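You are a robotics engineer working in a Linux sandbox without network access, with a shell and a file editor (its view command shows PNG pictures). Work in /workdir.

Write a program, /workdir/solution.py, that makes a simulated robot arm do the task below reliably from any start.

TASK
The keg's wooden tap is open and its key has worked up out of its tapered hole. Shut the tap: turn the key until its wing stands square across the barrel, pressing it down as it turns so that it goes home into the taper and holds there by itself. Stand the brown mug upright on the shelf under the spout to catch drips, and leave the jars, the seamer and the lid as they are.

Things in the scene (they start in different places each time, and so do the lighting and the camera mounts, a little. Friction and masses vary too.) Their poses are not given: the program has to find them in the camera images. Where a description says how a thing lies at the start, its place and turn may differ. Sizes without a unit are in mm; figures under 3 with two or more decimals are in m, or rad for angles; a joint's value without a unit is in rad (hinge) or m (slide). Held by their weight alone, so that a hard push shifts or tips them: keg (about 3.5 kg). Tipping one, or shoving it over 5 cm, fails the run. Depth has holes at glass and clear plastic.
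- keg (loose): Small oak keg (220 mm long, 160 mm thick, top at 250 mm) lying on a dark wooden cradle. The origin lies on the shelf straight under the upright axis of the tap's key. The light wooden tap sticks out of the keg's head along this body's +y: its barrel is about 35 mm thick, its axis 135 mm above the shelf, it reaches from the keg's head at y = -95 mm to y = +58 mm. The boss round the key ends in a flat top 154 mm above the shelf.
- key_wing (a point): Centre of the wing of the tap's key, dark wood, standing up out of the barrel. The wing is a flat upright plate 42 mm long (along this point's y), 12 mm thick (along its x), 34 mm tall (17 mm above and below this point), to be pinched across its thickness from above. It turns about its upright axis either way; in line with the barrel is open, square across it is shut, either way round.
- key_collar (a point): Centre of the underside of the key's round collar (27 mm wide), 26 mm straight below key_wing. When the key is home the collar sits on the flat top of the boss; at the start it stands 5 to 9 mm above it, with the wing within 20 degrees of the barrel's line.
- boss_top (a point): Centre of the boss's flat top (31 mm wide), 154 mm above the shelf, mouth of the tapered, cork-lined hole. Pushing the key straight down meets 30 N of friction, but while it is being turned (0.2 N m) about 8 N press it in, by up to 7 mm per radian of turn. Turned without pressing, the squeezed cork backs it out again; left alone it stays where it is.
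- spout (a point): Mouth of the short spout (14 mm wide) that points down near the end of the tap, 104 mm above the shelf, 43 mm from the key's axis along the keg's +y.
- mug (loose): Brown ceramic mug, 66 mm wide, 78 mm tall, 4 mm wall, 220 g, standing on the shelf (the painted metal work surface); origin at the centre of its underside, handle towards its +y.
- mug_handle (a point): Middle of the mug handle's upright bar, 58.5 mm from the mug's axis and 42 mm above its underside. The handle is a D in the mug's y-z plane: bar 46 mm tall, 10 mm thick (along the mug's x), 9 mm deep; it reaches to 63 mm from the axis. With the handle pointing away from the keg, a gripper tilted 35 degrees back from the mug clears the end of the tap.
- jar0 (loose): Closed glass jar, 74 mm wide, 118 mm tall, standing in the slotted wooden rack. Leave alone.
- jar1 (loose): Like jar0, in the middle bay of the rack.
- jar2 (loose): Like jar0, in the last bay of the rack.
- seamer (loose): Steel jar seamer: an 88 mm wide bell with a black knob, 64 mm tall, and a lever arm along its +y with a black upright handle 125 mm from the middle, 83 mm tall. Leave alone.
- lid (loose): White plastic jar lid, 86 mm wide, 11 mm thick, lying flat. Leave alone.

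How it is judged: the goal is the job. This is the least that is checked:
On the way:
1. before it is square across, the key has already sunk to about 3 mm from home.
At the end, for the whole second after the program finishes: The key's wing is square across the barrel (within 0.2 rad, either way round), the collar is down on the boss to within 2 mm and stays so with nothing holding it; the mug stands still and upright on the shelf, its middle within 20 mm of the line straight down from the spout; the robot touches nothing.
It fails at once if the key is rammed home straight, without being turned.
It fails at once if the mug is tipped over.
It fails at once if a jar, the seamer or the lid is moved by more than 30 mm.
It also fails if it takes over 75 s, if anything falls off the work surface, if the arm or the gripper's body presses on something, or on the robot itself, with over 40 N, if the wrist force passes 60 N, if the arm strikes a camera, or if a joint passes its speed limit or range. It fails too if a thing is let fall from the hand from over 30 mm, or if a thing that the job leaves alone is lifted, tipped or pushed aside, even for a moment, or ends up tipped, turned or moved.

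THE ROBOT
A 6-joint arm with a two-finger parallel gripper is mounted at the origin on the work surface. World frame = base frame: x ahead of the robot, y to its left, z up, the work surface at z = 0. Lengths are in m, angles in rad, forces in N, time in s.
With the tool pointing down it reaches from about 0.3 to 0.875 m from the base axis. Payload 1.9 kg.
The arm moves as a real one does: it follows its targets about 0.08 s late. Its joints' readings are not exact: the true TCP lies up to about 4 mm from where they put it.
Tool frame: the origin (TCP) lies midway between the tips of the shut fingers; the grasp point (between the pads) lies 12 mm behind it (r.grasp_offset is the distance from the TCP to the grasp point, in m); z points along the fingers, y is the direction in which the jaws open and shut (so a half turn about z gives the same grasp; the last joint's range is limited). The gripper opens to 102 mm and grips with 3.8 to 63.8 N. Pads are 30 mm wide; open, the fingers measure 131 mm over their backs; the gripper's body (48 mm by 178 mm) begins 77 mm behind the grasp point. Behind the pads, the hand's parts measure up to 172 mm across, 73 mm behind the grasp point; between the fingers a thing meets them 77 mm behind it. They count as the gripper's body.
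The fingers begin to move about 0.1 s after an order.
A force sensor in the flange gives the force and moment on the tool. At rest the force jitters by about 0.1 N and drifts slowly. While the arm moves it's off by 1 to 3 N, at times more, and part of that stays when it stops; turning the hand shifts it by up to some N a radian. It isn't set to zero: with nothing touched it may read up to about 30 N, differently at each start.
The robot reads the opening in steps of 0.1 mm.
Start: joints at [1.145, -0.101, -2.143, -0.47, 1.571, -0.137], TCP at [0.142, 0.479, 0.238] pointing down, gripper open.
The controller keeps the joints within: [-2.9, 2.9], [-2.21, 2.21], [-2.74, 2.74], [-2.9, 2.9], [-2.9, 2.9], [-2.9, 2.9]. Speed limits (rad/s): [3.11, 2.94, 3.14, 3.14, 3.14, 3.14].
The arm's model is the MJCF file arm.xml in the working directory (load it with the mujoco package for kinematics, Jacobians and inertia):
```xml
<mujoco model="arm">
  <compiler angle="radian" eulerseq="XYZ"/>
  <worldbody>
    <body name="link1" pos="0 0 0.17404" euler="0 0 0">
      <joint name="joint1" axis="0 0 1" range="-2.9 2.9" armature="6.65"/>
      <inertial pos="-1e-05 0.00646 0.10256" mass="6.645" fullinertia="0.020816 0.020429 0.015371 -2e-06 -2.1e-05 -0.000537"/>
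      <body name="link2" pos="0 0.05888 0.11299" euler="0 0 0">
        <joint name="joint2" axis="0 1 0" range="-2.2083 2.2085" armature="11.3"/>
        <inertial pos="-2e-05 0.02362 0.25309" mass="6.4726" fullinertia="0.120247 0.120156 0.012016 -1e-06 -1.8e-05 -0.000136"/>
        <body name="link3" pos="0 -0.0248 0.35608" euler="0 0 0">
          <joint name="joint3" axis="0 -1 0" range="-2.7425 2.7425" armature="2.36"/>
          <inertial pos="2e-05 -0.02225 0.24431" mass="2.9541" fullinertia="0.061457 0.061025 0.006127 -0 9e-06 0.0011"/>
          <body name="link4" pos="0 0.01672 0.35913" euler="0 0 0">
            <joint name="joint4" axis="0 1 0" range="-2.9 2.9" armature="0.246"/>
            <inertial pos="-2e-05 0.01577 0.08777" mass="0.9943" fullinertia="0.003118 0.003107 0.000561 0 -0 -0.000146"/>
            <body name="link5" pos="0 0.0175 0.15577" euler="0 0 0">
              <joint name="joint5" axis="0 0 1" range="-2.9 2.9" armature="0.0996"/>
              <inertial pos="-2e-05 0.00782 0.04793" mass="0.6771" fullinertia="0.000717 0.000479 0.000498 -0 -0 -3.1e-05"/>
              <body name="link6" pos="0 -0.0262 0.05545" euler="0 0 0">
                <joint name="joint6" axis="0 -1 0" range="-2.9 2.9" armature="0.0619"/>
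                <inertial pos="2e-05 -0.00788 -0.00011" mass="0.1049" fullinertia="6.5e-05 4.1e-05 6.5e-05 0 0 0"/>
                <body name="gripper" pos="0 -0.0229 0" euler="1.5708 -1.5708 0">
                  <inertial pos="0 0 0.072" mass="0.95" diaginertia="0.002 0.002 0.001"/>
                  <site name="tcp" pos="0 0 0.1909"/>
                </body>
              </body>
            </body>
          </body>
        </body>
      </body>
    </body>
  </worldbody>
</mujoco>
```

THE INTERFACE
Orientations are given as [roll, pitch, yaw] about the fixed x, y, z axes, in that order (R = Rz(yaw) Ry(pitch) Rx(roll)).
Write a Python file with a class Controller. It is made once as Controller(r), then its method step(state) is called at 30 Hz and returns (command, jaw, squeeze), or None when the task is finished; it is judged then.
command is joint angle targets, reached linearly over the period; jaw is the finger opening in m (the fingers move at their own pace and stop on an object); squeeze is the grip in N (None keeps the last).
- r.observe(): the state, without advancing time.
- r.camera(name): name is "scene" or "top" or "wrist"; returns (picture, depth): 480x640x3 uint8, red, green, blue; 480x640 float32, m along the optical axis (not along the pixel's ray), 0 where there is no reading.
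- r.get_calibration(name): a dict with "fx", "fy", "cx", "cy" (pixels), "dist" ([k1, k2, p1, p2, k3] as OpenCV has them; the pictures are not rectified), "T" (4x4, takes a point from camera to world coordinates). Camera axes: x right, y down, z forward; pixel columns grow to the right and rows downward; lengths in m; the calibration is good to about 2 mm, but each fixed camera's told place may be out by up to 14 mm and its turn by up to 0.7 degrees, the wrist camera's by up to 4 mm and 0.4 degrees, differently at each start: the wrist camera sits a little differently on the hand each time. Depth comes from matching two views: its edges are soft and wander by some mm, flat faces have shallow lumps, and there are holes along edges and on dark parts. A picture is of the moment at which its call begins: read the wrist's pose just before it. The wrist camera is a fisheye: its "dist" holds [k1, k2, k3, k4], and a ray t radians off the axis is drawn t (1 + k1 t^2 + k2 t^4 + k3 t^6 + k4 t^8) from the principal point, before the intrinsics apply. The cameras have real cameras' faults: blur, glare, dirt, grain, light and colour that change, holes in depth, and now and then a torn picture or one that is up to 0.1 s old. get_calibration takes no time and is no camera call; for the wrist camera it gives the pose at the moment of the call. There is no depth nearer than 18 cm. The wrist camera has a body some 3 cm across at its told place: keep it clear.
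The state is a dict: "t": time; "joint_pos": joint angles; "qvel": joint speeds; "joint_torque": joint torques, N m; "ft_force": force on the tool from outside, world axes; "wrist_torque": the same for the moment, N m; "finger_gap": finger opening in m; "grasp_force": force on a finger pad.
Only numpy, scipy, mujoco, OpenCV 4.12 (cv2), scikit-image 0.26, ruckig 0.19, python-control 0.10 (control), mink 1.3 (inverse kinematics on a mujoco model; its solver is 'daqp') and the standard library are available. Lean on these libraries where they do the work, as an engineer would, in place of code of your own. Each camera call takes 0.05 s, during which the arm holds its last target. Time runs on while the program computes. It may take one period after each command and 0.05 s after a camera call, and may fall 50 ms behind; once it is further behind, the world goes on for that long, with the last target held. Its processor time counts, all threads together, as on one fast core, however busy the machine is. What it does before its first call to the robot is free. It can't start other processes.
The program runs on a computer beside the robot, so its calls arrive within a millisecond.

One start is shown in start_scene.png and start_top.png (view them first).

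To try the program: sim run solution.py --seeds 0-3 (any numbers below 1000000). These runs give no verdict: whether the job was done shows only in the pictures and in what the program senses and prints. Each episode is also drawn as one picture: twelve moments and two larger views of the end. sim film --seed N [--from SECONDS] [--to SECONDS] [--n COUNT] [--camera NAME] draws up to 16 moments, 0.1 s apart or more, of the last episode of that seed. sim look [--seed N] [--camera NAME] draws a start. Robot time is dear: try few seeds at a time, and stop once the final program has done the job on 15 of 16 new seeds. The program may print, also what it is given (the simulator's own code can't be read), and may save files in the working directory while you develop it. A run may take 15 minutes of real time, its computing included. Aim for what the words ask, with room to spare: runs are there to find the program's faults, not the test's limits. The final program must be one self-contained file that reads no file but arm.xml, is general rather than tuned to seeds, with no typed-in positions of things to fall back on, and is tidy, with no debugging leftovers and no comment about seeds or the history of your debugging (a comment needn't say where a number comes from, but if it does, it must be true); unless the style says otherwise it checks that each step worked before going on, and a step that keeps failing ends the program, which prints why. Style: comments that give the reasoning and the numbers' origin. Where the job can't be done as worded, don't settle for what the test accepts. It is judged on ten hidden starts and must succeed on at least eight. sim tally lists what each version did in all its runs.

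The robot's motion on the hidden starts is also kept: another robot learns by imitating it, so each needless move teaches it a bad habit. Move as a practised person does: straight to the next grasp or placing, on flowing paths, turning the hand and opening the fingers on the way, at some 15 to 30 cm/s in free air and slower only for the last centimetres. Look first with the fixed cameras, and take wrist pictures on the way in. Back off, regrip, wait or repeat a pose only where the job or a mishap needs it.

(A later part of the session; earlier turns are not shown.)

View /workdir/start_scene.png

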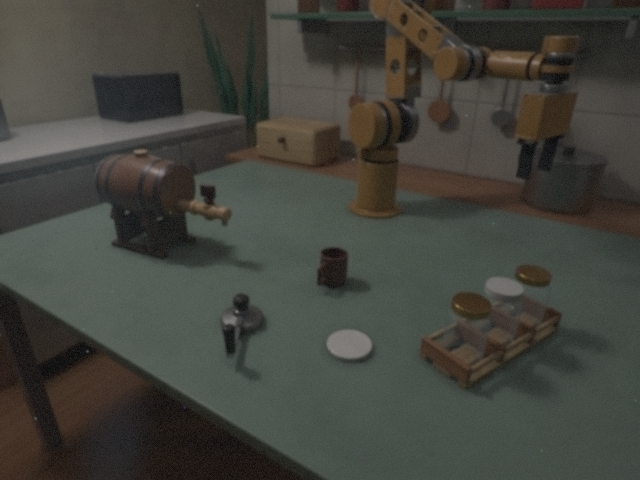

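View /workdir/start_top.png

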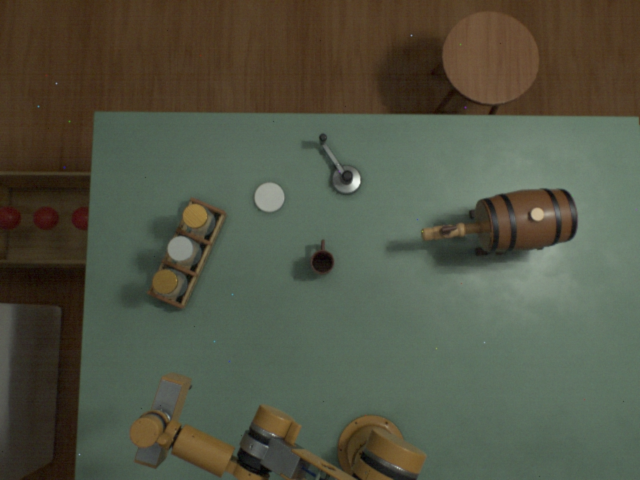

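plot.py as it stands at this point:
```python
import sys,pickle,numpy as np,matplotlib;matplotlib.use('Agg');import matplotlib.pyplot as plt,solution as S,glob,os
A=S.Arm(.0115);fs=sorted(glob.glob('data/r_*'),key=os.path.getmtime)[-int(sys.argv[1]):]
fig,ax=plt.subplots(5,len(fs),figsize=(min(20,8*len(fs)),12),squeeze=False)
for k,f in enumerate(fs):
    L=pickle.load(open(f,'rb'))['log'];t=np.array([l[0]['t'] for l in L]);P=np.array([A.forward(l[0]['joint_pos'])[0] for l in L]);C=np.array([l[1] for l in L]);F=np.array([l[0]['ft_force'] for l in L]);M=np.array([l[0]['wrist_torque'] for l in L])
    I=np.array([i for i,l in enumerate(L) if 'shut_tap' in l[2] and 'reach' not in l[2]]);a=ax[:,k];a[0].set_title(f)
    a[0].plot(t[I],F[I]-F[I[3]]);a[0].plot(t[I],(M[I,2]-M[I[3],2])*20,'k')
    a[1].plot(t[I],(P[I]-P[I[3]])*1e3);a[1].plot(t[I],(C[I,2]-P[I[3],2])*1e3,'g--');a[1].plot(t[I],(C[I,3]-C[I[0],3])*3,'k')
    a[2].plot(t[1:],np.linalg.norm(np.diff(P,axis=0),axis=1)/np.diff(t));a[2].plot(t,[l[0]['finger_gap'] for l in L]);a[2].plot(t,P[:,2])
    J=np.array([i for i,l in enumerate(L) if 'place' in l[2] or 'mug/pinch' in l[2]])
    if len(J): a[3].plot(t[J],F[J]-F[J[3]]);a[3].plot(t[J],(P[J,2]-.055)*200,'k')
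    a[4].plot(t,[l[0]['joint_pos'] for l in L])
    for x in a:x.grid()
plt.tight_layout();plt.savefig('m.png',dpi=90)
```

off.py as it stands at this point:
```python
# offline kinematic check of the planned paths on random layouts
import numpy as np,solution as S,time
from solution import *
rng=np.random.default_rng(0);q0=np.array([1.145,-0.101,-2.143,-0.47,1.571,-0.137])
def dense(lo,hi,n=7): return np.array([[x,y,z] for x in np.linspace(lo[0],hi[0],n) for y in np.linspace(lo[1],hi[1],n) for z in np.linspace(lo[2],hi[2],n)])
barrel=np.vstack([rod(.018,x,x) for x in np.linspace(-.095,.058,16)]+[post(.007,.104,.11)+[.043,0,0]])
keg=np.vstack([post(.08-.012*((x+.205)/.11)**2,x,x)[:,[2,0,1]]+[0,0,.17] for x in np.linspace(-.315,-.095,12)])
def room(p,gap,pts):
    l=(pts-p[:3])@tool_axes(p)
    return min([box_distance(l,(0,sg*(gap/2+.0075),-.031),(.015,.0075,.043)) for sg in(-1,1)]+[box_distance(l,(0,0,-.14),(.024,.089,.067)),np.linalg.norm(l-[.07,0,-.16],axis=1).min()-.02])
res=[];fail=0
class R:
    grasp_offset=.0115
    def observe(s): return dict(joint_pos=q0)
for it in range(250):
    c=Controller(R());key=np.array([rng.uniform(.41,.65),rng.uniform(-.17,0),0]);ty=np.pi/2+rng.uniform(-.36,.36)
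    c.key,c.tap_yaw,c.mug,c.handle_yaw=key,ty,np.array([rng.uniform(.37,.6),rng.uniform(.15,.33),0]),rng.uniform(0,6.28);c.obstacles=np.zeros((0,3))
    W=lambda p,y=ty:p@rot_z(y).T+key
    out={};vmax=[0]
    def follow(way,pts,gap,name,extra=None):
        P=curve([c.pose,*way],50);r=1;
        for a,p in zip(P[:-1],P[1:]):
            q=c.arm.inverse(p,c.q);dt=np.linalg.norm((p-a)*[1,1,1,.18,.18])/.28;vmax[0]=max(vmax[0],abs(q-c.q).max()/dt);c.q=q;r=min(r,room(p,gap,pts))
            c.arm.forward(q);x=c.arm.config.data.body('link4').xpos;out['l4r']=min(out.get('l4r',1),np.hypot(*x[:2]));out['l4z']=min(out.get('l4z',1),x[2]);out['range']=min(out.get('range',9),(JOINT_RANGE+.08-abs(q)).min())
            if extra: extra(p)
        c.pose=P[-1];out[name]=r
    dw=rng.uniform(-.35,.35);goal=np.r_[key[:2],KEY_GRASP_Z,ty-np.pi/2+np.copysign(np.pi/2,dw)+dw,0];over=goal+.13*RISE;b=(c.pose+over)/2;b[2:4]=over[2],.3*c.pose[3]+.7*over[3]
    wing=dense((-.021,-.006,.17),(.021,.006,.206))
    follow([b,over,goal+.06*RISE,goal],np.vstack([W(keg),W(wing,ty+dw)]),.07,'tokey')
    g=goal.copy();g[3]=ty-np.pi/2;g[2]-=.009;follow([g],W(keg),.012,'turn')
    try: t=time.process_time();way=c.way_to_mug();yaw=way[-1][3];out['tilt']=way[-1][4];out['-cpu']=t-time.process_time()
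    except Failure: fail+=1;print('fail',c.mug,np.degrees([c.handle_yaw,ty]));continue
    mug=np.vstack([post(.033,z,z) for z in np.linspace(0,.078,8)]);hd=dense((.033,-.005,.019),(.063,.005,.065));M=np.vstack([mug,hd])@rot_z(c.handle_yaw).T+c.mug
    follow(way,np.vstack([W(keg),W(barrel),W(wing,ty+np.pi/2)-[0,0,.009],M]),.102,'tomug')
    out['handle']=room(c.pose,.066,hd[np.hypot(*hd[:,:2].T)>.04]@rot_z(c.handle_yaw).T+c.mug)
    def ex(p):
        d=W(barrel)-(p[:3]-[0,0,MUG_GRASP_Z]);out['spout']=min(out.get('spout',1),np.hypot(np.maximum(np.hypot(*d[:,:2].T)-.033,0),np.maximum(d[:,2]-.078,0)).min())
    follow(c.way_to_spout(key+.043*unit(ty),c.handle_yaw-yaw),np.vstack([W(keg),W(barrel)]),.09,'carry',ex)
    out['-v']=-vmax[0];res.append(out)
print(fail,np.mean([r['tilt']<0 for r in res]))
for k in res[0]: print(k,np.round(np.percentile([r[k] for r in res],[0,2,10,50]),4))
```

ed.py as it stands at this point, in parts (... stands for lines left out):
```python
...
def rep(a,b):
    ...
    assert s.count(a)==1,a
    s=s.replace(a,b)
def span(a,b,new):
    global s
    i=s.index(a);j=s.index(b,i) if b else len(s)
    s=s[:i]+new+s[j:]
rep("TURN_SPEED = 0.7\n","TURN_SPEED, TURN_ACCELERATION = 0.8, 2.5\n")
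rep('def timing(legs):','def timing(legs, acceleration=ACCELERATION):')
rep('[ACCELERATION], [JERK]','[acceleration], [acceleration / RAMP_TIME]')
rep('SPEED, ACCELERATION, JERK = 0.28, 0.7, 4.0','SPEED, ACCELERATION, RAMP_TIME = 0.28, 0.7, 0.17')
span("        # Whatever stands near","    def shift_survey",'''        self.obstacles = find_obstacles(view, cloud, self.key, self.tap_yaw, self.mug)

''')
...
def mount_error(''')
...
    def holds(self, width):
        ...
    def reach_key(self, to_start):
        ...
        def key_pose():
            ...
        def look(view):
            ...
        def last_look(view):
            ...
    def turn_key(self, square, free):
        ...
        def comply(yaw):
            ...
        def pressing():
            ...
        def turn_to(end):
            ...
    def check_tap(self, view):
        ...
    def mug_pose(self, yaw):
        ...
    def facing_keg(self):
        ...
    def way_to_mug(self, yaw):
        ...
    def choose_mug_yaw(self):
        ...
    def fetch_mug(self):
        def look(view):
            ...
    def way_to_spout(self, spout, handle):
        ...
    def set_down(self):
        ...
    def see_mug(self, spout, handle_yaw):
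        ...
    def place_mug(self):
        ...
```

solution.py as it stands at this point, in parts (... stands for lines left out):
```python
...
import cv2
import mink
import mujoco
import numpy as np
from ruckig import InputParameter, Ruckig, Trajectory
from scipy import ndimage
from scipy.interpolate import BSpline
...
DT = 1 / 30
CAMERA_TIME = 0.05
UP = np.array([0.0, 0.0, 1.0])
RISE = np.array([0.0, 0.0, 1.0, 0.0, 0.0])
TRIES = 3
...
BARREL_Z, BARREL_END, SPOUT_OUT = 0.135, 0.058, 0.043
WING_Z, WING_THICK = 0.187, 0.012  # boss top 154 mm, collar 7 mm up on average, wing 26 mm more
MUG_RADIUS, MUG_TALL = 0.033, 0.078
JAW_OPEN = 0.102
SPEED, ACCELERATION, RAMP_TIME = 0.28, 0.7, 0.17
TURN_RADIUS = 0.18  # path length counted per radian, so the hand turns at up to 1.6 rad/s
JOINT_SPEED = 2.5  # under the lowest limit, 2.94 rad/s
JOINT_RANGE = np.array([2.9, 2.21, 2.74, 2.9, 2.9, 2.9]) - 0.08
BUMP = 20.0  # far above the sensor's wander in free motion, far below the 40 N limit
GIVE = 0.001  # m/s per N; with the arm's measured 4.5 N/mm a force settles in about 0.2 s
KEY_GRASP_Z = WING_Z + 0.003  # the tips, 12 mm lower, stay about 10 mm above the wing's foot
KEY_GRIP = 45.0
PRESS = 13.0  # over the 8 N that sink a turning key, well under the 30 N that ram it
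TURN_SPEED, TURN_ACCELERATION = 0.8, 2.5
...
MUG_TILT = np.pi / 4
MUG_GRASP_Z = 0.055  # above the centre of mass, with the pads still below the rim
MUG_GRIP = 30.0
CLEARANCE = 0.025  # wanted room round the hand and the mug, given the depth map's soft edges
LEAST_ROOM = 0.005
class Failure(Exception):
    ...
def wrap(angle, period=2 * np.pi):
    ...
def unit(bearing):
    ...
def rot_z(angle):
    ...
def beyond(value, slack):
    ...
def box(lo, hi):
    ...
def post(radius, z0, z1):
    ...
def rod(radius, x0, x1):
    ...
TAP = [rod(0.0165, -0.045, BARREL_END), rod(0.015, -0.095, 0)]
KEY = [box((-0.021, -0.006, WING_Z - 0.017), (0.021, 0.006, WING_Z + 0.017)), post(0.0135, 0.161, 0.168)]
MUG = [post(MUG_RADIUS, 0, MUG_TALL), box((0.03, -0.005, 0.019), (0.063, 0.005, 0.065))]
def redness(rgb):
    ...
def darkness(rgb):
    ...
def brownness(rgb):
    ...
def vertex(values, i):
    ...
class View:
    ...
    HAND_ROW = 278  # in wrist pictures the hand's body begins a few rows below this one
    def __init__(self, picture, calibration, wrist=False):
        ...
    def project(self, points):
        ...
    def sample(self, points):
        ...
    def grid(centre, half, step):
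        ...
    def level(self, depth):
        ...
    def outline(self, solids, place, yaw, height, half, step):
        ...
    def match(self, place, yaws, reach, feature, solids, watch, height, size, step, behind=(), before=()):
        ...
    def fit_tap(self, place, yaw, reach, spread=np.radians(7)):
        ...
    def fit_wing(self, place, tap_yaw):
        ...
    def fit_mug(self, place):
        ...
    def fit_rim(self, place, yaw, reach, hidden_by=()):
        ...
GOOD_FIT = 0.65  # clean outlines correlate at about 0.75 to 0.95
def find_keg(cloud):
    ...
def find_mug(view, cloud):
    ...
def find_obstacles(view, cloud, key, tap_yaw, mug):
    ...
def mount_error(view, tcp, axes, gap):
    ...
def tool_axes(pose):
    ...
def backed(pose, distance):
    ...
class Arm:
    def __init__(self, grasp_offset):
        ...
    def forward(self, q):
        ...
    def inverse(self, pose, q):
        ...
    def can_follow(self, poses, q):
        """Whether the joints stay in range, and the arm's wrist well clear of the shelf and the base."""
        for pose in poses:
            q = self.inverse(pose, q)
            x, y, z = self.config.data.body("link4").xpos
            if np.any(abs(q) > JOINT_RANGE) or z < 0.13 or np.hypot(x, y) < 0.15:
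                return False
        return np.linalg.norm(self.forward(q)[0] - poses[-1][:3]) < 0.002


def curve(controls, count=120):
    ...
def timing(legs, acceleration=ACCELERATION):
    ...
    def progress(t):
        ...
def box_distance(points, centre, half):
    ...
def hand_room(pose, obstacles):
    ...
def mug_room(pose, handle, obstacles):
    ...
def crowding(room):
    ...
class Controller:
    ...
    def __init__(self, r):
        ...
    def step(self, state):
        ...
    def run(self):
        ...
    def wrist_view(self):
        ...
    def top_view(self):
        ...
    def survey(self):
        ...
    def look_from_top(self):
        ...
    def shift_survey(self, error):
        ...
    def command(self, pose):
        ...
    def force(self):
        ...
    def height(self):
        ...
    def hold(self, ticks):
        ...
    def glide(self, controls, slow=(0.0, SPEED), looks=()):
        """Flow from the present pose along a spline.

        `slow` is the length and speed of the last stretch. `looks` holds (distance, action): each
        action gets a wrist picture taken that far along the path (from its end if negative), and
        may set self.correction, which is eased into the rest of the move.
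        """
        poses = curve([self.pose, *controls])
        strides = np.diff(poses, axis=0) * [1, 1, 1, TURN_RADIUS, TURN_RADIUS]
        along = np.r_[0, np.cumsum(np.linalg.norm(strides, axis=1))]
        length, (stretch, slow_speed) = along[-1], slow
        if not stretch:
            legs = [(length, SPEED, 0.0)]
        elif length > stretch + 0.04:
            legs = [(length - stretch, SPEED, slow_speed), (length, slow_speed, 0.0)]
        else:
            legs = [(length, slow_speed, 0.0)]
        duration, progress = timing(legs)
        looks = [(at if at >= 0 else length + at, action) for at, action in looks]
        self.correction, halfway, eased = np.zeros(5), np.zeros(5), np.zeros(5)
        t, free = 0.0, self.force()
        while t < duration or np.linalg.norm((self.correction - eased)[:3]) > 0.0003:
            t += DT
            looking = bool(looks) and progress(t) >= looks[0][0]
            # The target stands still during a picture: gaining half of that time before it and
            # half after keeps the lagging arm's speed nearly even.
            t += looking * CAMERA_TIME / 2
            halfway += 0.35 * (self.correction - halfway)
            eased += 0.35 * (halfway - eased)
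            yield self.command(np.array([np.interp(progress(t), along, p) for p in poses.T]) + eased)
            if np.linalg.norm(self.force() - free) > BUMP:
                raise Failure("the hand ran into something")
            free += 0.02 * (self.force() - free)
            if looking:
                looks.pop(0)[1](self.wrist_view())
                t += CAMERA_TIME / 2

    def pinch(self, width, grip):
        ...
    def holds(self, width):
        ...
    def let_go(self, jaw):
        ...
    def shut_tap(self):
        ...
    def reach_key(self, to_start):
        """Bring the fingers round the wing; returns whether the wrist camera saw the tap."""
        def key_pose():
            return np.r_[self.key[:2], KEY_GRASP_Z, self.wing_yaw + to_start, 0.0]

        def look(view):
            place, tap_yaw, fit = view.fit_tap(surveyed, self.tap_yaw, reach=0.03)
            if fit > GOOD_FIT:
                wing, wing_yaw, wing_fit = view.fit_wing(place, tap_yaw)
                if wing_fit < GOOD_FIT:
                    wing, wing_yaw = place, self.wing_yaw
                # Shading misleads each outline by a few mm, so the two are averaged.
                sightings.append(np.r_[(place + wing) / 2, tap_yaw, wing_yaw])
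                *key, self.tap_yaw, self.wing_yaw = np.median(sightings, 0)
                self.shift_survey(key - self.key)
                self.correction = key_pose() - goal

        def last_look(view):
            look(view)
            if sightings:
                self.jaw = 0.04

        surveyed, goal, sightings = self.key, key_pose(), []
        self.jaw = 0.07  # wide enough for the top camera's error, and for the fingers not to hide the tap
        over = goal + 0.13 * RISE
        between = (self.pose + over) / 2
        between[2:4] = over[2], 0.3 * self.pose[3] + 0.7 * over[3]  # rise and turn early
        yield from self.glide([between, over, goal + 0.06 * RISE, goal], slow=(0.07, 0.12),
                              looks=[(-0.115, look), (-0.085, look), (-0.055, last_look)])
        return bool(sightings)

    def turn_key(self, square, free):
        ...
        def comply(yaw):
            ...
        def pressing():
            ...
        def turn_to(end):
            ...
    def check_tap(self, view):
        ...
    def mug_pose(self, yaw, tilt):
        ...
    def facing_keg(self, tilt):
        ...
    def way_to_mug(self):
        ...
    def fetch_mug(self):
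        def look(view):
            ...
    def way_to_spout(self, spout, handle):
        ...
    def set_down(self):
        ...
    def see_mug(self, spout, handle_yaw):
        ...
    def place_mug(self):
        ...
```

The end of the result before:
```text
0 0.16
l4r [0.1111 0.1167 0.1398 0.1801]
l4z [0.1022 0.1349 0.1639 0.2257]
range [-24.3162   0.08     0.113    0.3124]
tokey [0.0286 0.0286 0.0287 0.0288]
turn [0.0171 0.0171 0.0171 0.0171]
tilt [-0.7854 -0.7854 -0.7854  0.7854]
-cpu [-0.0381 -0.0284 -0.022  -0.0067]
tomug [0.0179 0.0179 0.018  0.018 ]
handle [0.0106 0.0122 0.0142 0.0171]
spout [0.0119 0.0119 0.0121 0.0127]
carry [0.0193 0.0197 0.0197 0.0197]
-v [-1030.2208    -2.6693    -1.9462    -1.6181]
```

```bash
cd /workdir; python - <<'E'
s=open('off.py').read()
s=s.replace("out['l4r']=min(out.get('l4r',1)","out['l4r'+name]=min(out.get('l4r'+name,1)").replace("out['range']=min(out.get('range',9)","out['range'+name]=min(out.get('range'+name,9)")
s=s.replace("res.append(out)","res.append(out)\n    if vmax[0]>2.3 or out['rangecarry']<.06: print(key,c.mug,np.degrees([ty,c.handle_yaw,yaw,way[-1][4]]).round(),vmax,{k:round(v,2) for k,v in out.items() if 'range' in k})")
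s=s.replace("rng=np","np.set_printoptions(precision=3,suppress=True,linewidth=200,legacy='1.25');rng=np")
open('off.py','w').write(s)
E
python off.py
```

```text
[ 0.527 -0.002  0.   ] [0.591 0.294 0.   ] [ 77. 173.  17. -45.] [1030.2208047050822] {'rangetokey': 0.49, 'rangeturn': 0.57, 'rangetomug': -23.41, 'rangecarry': -24.32}
[ 0.523 -0.03   0.   ] [0.566 0.31  0.   ] [ 77.  27.  47. -45.] [20.708640006487748] {'rangetokey': 0.47, 'rangeturn': 0.56, 'rangetomug': 0.32, 'rangecarry': -0.33}
[ 0.48  -0.102  0.   ] [0.386 0.291 0.   ] [109. 171. 154. -45.] [2.6687438377533956] {'rangetokey': 0.41, 'rangeturn': 0.47, 'rangetomug': 0.21, 'rangecarry': 0.22}
[ 0.518 -0.034  0.   ] [0.546 0.194 0.   ] [104.   9.  29. -45.] [2.463659944556552] {'rangetokey': 0.47, 'rangeturn': 0.55, 'rangetomug': 0.56, 'rangecarry': 0.44}
[ 0.567 -0.091  0.   ] [0.376 0.193 0.   ] [ 93. 351. 143. -45.] [3.3672178826094608] {'rangetokey': 0.46, 'rangeturn': 0.72, 'rangetomug': 0.08, 'rangecarry': 0.16}
[ 0.414 -0.146  0.   ] [0.446 0.251 0.   ] [103.  20.  38. -45.] [2.5977237632943853] {'rangetokey': 0.34, 'rangeturn': 0.32, 'rangetomug': 0.34, 'rangecarry': 0.14}
[ 0.417 -0.135  0.   ] [0.49  0.173 0.   ] [ 88. 165. 143. -45.] [2.69779661835464] {'rangetokey': 0.33, 'rangeturn': 0.32, 'rangetomug': 0.25, 'rangecarry': 0.23}
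[ 0.457 -0.004  0.   ] [0.4   0.151 0.   ] [ 93. 147. 128. -45.] [2.723490623928778] {'rangetokey': 0.38, 'rangeturn': 0.37, 'rangetomug': 0.17, 'rangecarry': 0.2}
0 0.16
l4rtokey [0.111 0.117 0.14  0.181]
l4z [0.102 0.135 0.164 0.226]
rangetokey [0.272 0.294 0.347 0.446]
tokey [0.029 0.029 0.029 0.029]
l4rturn [0.203 0.215 0.234 0.329]
rangeturn [0.258 0.29  0.34  0.58 ]
turn [0.017 0.017 0.017 0.017]
tilt [-0.785 -0.785 -0.785  0.785]
-cpu [-0.051 -0.03  -0.023 -0.007]
l4rtomug [0.15  0.156 0.19  0.255]
rangetomug [-23.411   0.081   0.115   0.325]
tomug [0.018 0.018 0.018 0.018]
handle [0.011 0.012 0.014 0.017]
l4rcarry [0.167 0.181 0.227 0.312]
rangecarry [-24.316   0.1     0.17    0.404]
spout [0.012 0.012 0.012 0.013]
carry [0.019 0.02  0.02  0.02 ]
-v [-1030.221    -2.669    -1.946    -1.618]
```

```bash
cd /workdir; cat > ed3.py <<'E'
exec(open('ed.py').read().split('rep("TURN_SPEED')[0])
rep('''"""Whether the joints stay in range, and the arm's wrist well clear of the shelf and the base."""''','''"""Whether the joints stay in range, the elbow bent, and the wrist well clear of the shelf and the base."""''')
rep('''            if np.any(abs(q) > JOINT_RANGE) or z < 0.13''','''            if np.any(abs(q) > JOINT_RANGE) or q[2] > -0.6 or z < 0.13''')
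rep('''        between[2:4] = over[2], 0.3''','''        # Swing round the base rather than cut in towards it, which would fold and unfold the elbow.
        between[:2] *= (np.hypot(*self.pose[:2]) + np.hypot(*over[:2])) / 2 / np.hypot(*between[:2])
        between[2:4] = over[2], 0.3''')
span("        t, free = 0.0, self.force()","    def pinch",'''        t, pace, owed, free = 0.0, 1.0, 0.0, self.force()
        while t < duration or np.linalg.norm((self.correction - eased)[:3]) > 0.0003:
            looking = bool(looks) and progress(t + DT) >= looks[0][0]
            # The target stands still during a picture: gaining half of that time before it and
            # half after keeps the lagging arm's speed nearly even.
            gained = looking * CAMERA_TIME / 2
            advance, owed, q = pace * (DT + owed + gained), gained, self.q
            t += advance
            halfway += 0.35 * (self.correction - halfway)
            eased += 0.35 * (halfway - eased)
            yield self.command(np.array([np.interp(progress(t), along, p) for p in poses.T]) + eased)
            pace = 1 / max(1.0, abs(self.q - q).max() / advance / (0.8 * JOINT_SPEED))  # ease off for a fast joint
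            if np.linalg.norm(self.force() - free) > BUMP:
                raise Failure("the hand ran into something")
            free += 0.02 * (self.force() - free)  # follow the sensor's drift
            if looking:
                looks.pop(0)[1](self.wrist_view())

''')
open('solution.py','w').write(s)
s=open('off.py').read()
rep("b[2:4]=over","b[:2]*=(np.hypot(*c.pose[:2])+np.hypot(*over[:2]))/2/np.hypot(*b[:2]);b[2:4]=over")
rep("range(250)","range(600)");rep("vmax[0]>2.3","vmax[0]>3")
open('off.py','w').write(s)
E
python ed3.py; python off.py;  sim run dev.py --seeds 4-7; python plot.py 4
```

View /workdir/m.png

```text
[ 0.567 -0.091  0.   ] [0.376 0.193 0.   ] [ 93. 351. 143. -45.] [3.3672178826091805] {'rangetokey': 0.57, 'rangeturn': 0.72, 'rangetomug': 0.08, 'rangecarry': 0.16}
[ 0.425 -0.14   0.   ] [0.416 0.217 0.   ] [ 96.   3. 151. -45.] [3.094806227579771] {'rangetokey': 0.36, 'rangeturn': 0.35, 'rangetomug': 0.11, 'rangecarry': 0.18}
[ 0.418 -0.005  0.   ] [0.389 0.208 0.   ] [ 93. 352. 143. -45.] [3.1698862637207026] {'rangetokey': 0.28, 'rangeturn': 0.27, 'rangetomug': 0.14, 'rangecarry': 0.2}
[ 0.417 -0.106  0.   ] [0.401 0.151 0.   ] [105. 173.  20. -45.] [3.4081607224068757] {'rangetokey': 0.32, 'rangeturn': 0.3, 'rangetomug': 0.32, 'rangecarry': 0.13}
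fail [0.561 0.316 0.   ] [188.399 109.551]
[ 0.496 -0.031  0.   ] [0.406 0.186 0.   ] [ 92. 349. 142. -45.] [3.3324003974091183] {'rangetokey': 0.49, 'rangeturn': 0.48, 'rangetomug': 0.12, 'rangecarry': 0.22}
[ 0.491 -0.125  0.   ] [0.37  0.186 0.   ] [108. 354. 138. -45.] [3.0694663387186294] {'rangetokey': 0.52, 'rangeturn': 0.51, 'rangetomug': 0.09, 'rangecarry': 0.12}
1 0.14023372287145242
l4rtokey [0.188 0.195 0.205 0.248]
l4z [0.131 0.135 0.16  0.229]
rangetokey [0.27  0.294 0.342 0.553]
tokey [0.029 0.029 0.029 0.029]
l4rturn [0.202 0.212 0.232 0.326]
rangeturn [0.255 0.282 0.333 0.588]
turn [0.017 0.017 0.017 0.017]
tilt [-0.785 -0.785 -0.785  0.785]
-cpu [-0.061 -0.045 -0.027 -0.007]
l4rtomug [0.15  0.16  0.19  0.256]
rangetomug [0.076 0.085 0.118 0.322]
tomug [0.013 0.018 0.018 0.018]
handle [0.004 0.01  0.014 0.017]
l4rcarry [0.159 0.178 0.227 0.317]
rangecarry [0.091 0.104 0.163 0.404]
spout [0.012 0.012 0.012 0.013]
carry [0.019 0.02  0.02  0.02 ]
-v [-3.408 -2.67  -1.984 -1.597]
seed 4: ran (17.32 s, 0.32 s of it while the program computed)
  peaks (forces smoothed over 0.04 s; joint_speed as a share of its limit): {'wrist_N': 15.6, 'joint_speed': 0.5}
  printed:
    Done: the tap is shut and the mug stands under the spout.
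    Ttap 493.9 -92.9 75 (0.95) | Twing 496.3 -91.0 74 (0.80) | Tmug 454.4 236.3 213 (0.92) | wtap 499.8 -91.8 76 (0.92) | wwing 503.3 -89.8 77 (0.85) | wtap 499.5 -92.5 76 (0.91) | wwing 503.0 -89.5 77 (0.85) | wtap 499.5 -92.8 76 (0.91) | wwing 503.3 -90.5 81 (0.83) | wtap 498.3 -92.4 76 (0.90) | wrim 455.7 240.3 213 (0.76) | wrim 456.2 241.4 213 (0.78) | wrim 456.1 241.6 213 (0.78) | Trim 511.2 -54.6 228 (0.86)
    mug-spout [ 2.1601 -5.3933]
    log 329832 key [ 0.4988 -0.091   0.    ] tap 76.2 mount [0.002  0.0001 0.    ]
seed 5: ran (18.14 s, 0.24 s of it while the program computed)
  peaks (forces smoothed over 0.04 s; joint_speed as a share of its limit): {'wrist_N': 13.62, 'joint_speed': 0.57}
  printed:
    Done: the tap is shut and the mug stands under the spout.
    Ttap 632.2 -118.5 83 (0.94) | Twing 632.2 -118.8 79 (0.84) | Tmug 388.2 210.7 127 (0.93) | wtap 632.1 -114.1 83 (0.91) | wwing 634.6 -113.9 77 (0.84) | wtap 632.1 -115.5 83 (0.91) | wwing 635.0 -113.8 77 (0.82) | wtap 632.0 -114.7 83 (0.90) | wwing 635.1 -115.0 78 (0.81) | wtap 631.1 -115.0 83 (0.90) | wrim 385.3 214.4 127 (0.82) | wrim 384.2 216.2 127 (0.79) | wrim 383.4 217.4 127 (0.82) | Trim 641.5 -73.5 102 (0.95)
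    mug-spout [ 2.6473 -4.5742]
    log 341242 key [ 0.6336 -0.1116  0.    ] tap 83.0 mount [0.0035 0.0011 0.    ]
seed 6: ran (15.62 s, 0.19 s of it while the program computed)
  peaks (forces smoothed over 0.04 s; joint_speed as a share of its limit): {'wrist_N': 14.8, 'joint_speed': 0.57}
  printed:
    Done: the tap is shut and the mug stands under the spout.
    Ttap 426.4 -10.1 86 (0.93) | Twing 428.6 -8.9 99 (0.73) | Tmug 472.7 172.1 220 (0.93) | wtap 428.0 -16.7 86 (0.89) | wwing 430.9 -13.0 102 (0.78) | wtap 428.0 -16.4 87 (0.87) | wwing 430.1 -11.8 101 (0.65) | wtap 428.0 -15.0 86 (0.89) | wwing 430.6 -12.8 96 (0.77) | wtap 430.1 -13.3 85 (0.89) | wrim 475.9 172.2 220 (0.79) | wrim 475.8 177.0 220 (0.76) | wrim 476.6 174.1 220 (0.75) | Trim 433.0 20.7 240 (0.87)
    mug-spout [ 1.2403 -8.0013]
    log 364871 key [ 0.429  -0.0142  0.    ] tap 86.2 mount [-0.0007  0.0013  0.    ]
seed 7: ran (18.06 s, 0.23 s of it while the program computed)
  peaks (forces smoothed over 0.04 s; joint_speed as a share of its limit): {'wrist_N': 13.58, 'joint_speed': 0.46}
  printed:
    Done: the tap is shut and the mug stands under the spout.
    Ttap 593.5 -141.4 81 (0.95) | Twing 592.0 -139.9 90 (0.78) | Tmug 432.8 315.5 165 (0.89) | wtap 603.0 -140.8 81 (0.89) | wwing 598.0 -139.9 108 (0.81) | wtap 603.2 -139.1 82 (0.88) | wwing 598.3 -136.8 99 (0.80) | wtap 603.0 -138.3 81 (0.88) | wwing 598.4 -137.5 97 (0.82) | wtap 601.8 -138.6 80 (0.91) | wrim 436.6 318.2 165 (0.82) | wrim 436.2 319.2 165 (0.83) | wrim 436.6 319.5 165 (0.85) | Trim 607.1 -101.2 95 (0.88)
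    mug-spout [ 0.3749 -5.8175]
    log 321920 key [ 0.6003 -0.1379  0.    ] tap 81.4 mount [ 0.0003 -0.0009  0.    ]
seed 4 drawn, picture: /workdir/pics/film_18_4.png
seed 5 drawn, picture: /workdir/pics/film_18_5.png
seed 6 drawn, picture: /workdir/pics/film_18_6.png
seed 7 drawn, picture: /workdir/pics/film_18_7.png
4 run
```

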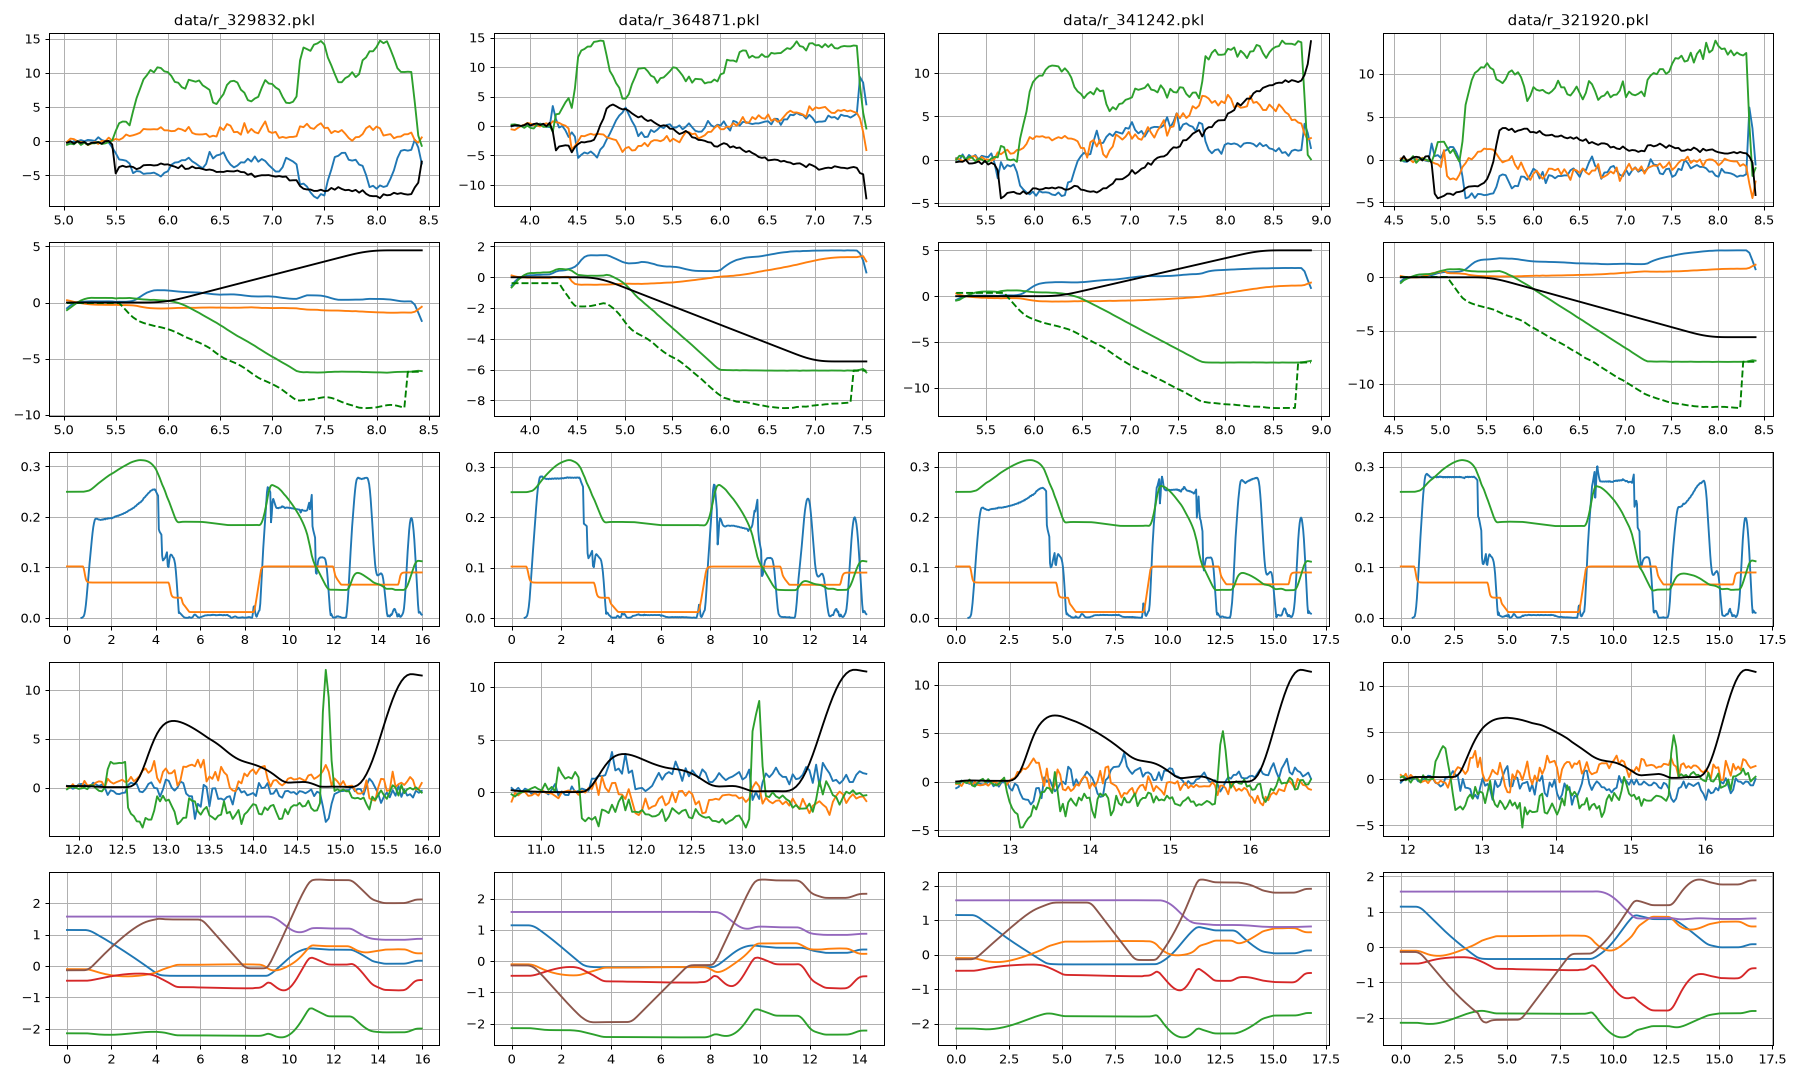

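```bash
cd /workdir; cat > t4.py <<'E'
import pickle,numpy as np,cv2,solution as S,glob,os,sys
fs=sorted(glob.glob('data/r_*'),key=os.path.getmtime)[-int(sys.argv[1]):];out=[]
for f in fs:
    D=pickle.load(open(f,'rb'));T=[s for s in D['shots'] if s[0]=='top']
    v=S.View(T[-1][3],T[0][2]);cl=v.level(np.median([t[4] for t in T[:3]],0))
    k,y,sc=v.fit_tap(D['key'],D['tap'],.03);v.eye=v.eye+D['key']-k
    w=v.fit_wing(D['key'],y+np.pi/2)
    c=D['key']+.025*S.unit(y)+S.UP*.078;im=v.sample(v.grid(c,160,.0005));im=np.clip(im*110/im.mean(),0,255).astype('u1').copy()
    P=lambda p:tuple(((p[:2]-c[:2])/.0005+160).round().astype(int))
    sp=D['key']+.043*S.unit(y);cv2.circle(im,P(D['mug']),66,(0,255,0),1);cv2.drawMarker(im,P(sp),(0,0,255));cv2.drawMarker(im,P(D['mug']),(0,255,0),1,8)
    cv2.putText(im,f[7:13],(3,15),0,.5,(255,255,255));out.append(im[...,::-1]);print(f,'tap now-planned %.1f deg, wing off square %.1f (%.2f)'%(np.degrees(y-D['tap']),np.degrees(w[1]-y)-90,w[2]))
while len(out)%4: out.append(out[0]*0)
cv2.imwrite('m.png',np.vstack([np.hstack(out[i:i+4]) for i in range(0,len(out),4)]))
E
python t4.py 4
```

View /workdir/m.png

View /workdir/pics/film_18_5.png

```text
data/r_329832.pkl tap now-planned -7.0 deg, wing off square -5.9 (0.26)
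data/r_364871.pkl tap now-planned 2.1 deg, wing off square 0.5 (0.72)
data/r_341242.pkl tap now-planned -1.6 deg, wing off square 27.0 (0.32)
data/r_321920.pkl tap now-planned -3.3 deg, wing off square -3.2 (0.06)
```

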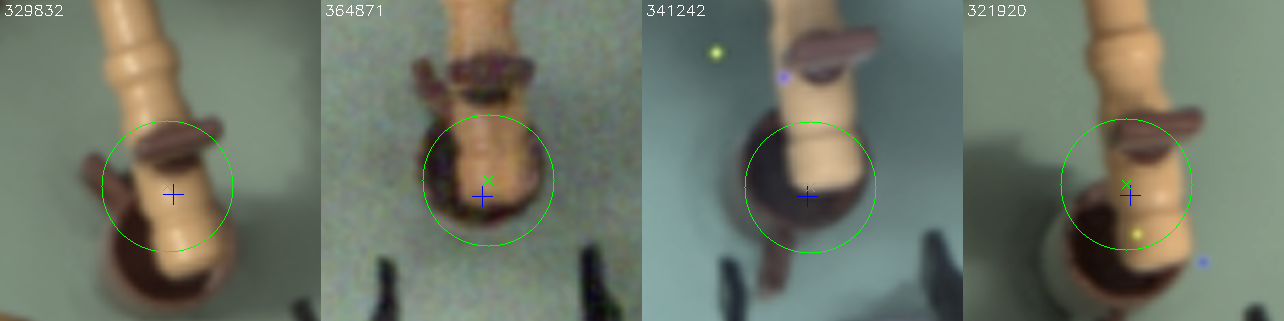

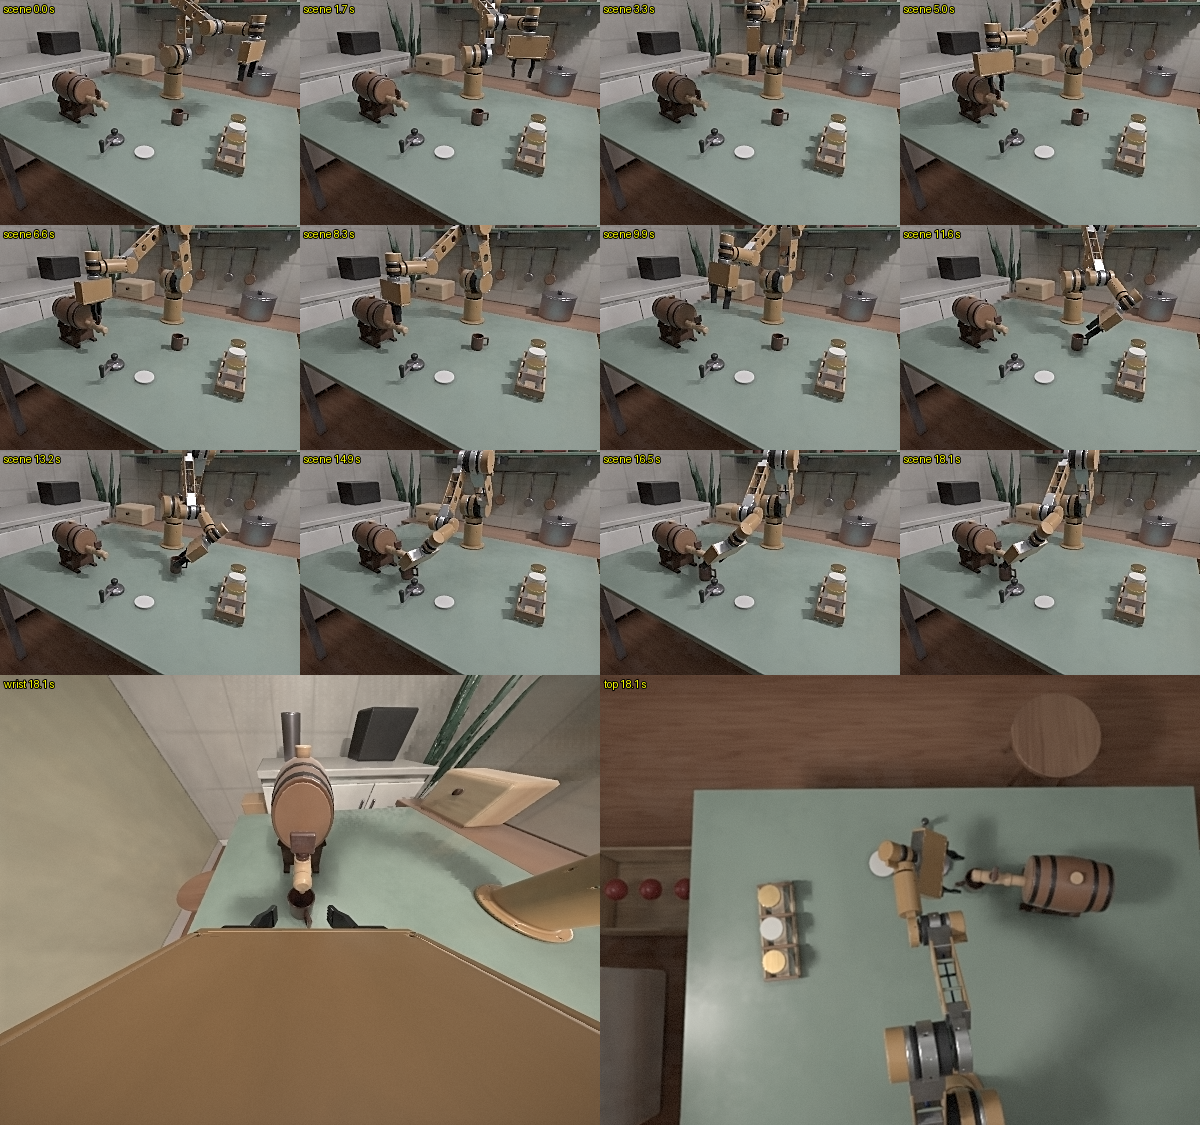

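```bash
cd /workdir; python - <<'E'
s=open('t4.py').read()
s=s.replace("v=S.View(T[-1][3],T[0][2])","v=S.View(np.median([t[3] for t in T[:3]],0).astype('u1'),T[0][2])").replace("    w=v.fit_wing","    v.picture=T[-1][3]\n    w=v.fit_wing")
s=s.replace("out.append(im[...,::-1]);","a,b=[np.log(cv2.GaussianBlur(x.astype('f4'),(0,0),.7)+10)[110:350,130:610] for x in (np.median([t[3] for t in T[:3]],0),T[-1][3])];d=b-a;d=np.clip(128+(d-np.median(d,(0,1)))*200,0,255).astype('u1');out.append(np.vstack([cv2.copyMakeBorder(im[40:281],0,0,80,79,0),d])[...,::-1]);")
open('t4.py','w').write(s)
E
python t4.py 4
```

View /workdir/m.png

```text
data/r_329832.pkl tap now-planned -1.1 deg, wing off square -8.5 (0.76)
data/r_364871.pkl tap now-planned -0.4 deg, wing off square 1.9 (0.73)
data/r_341242.pkl tap now-planned -0.5 deg, wing off square -9.5 (0.65)
data/r_321920.pkl tap now-planned -0.2 deg, wing off square 3.4 (0.82)
```

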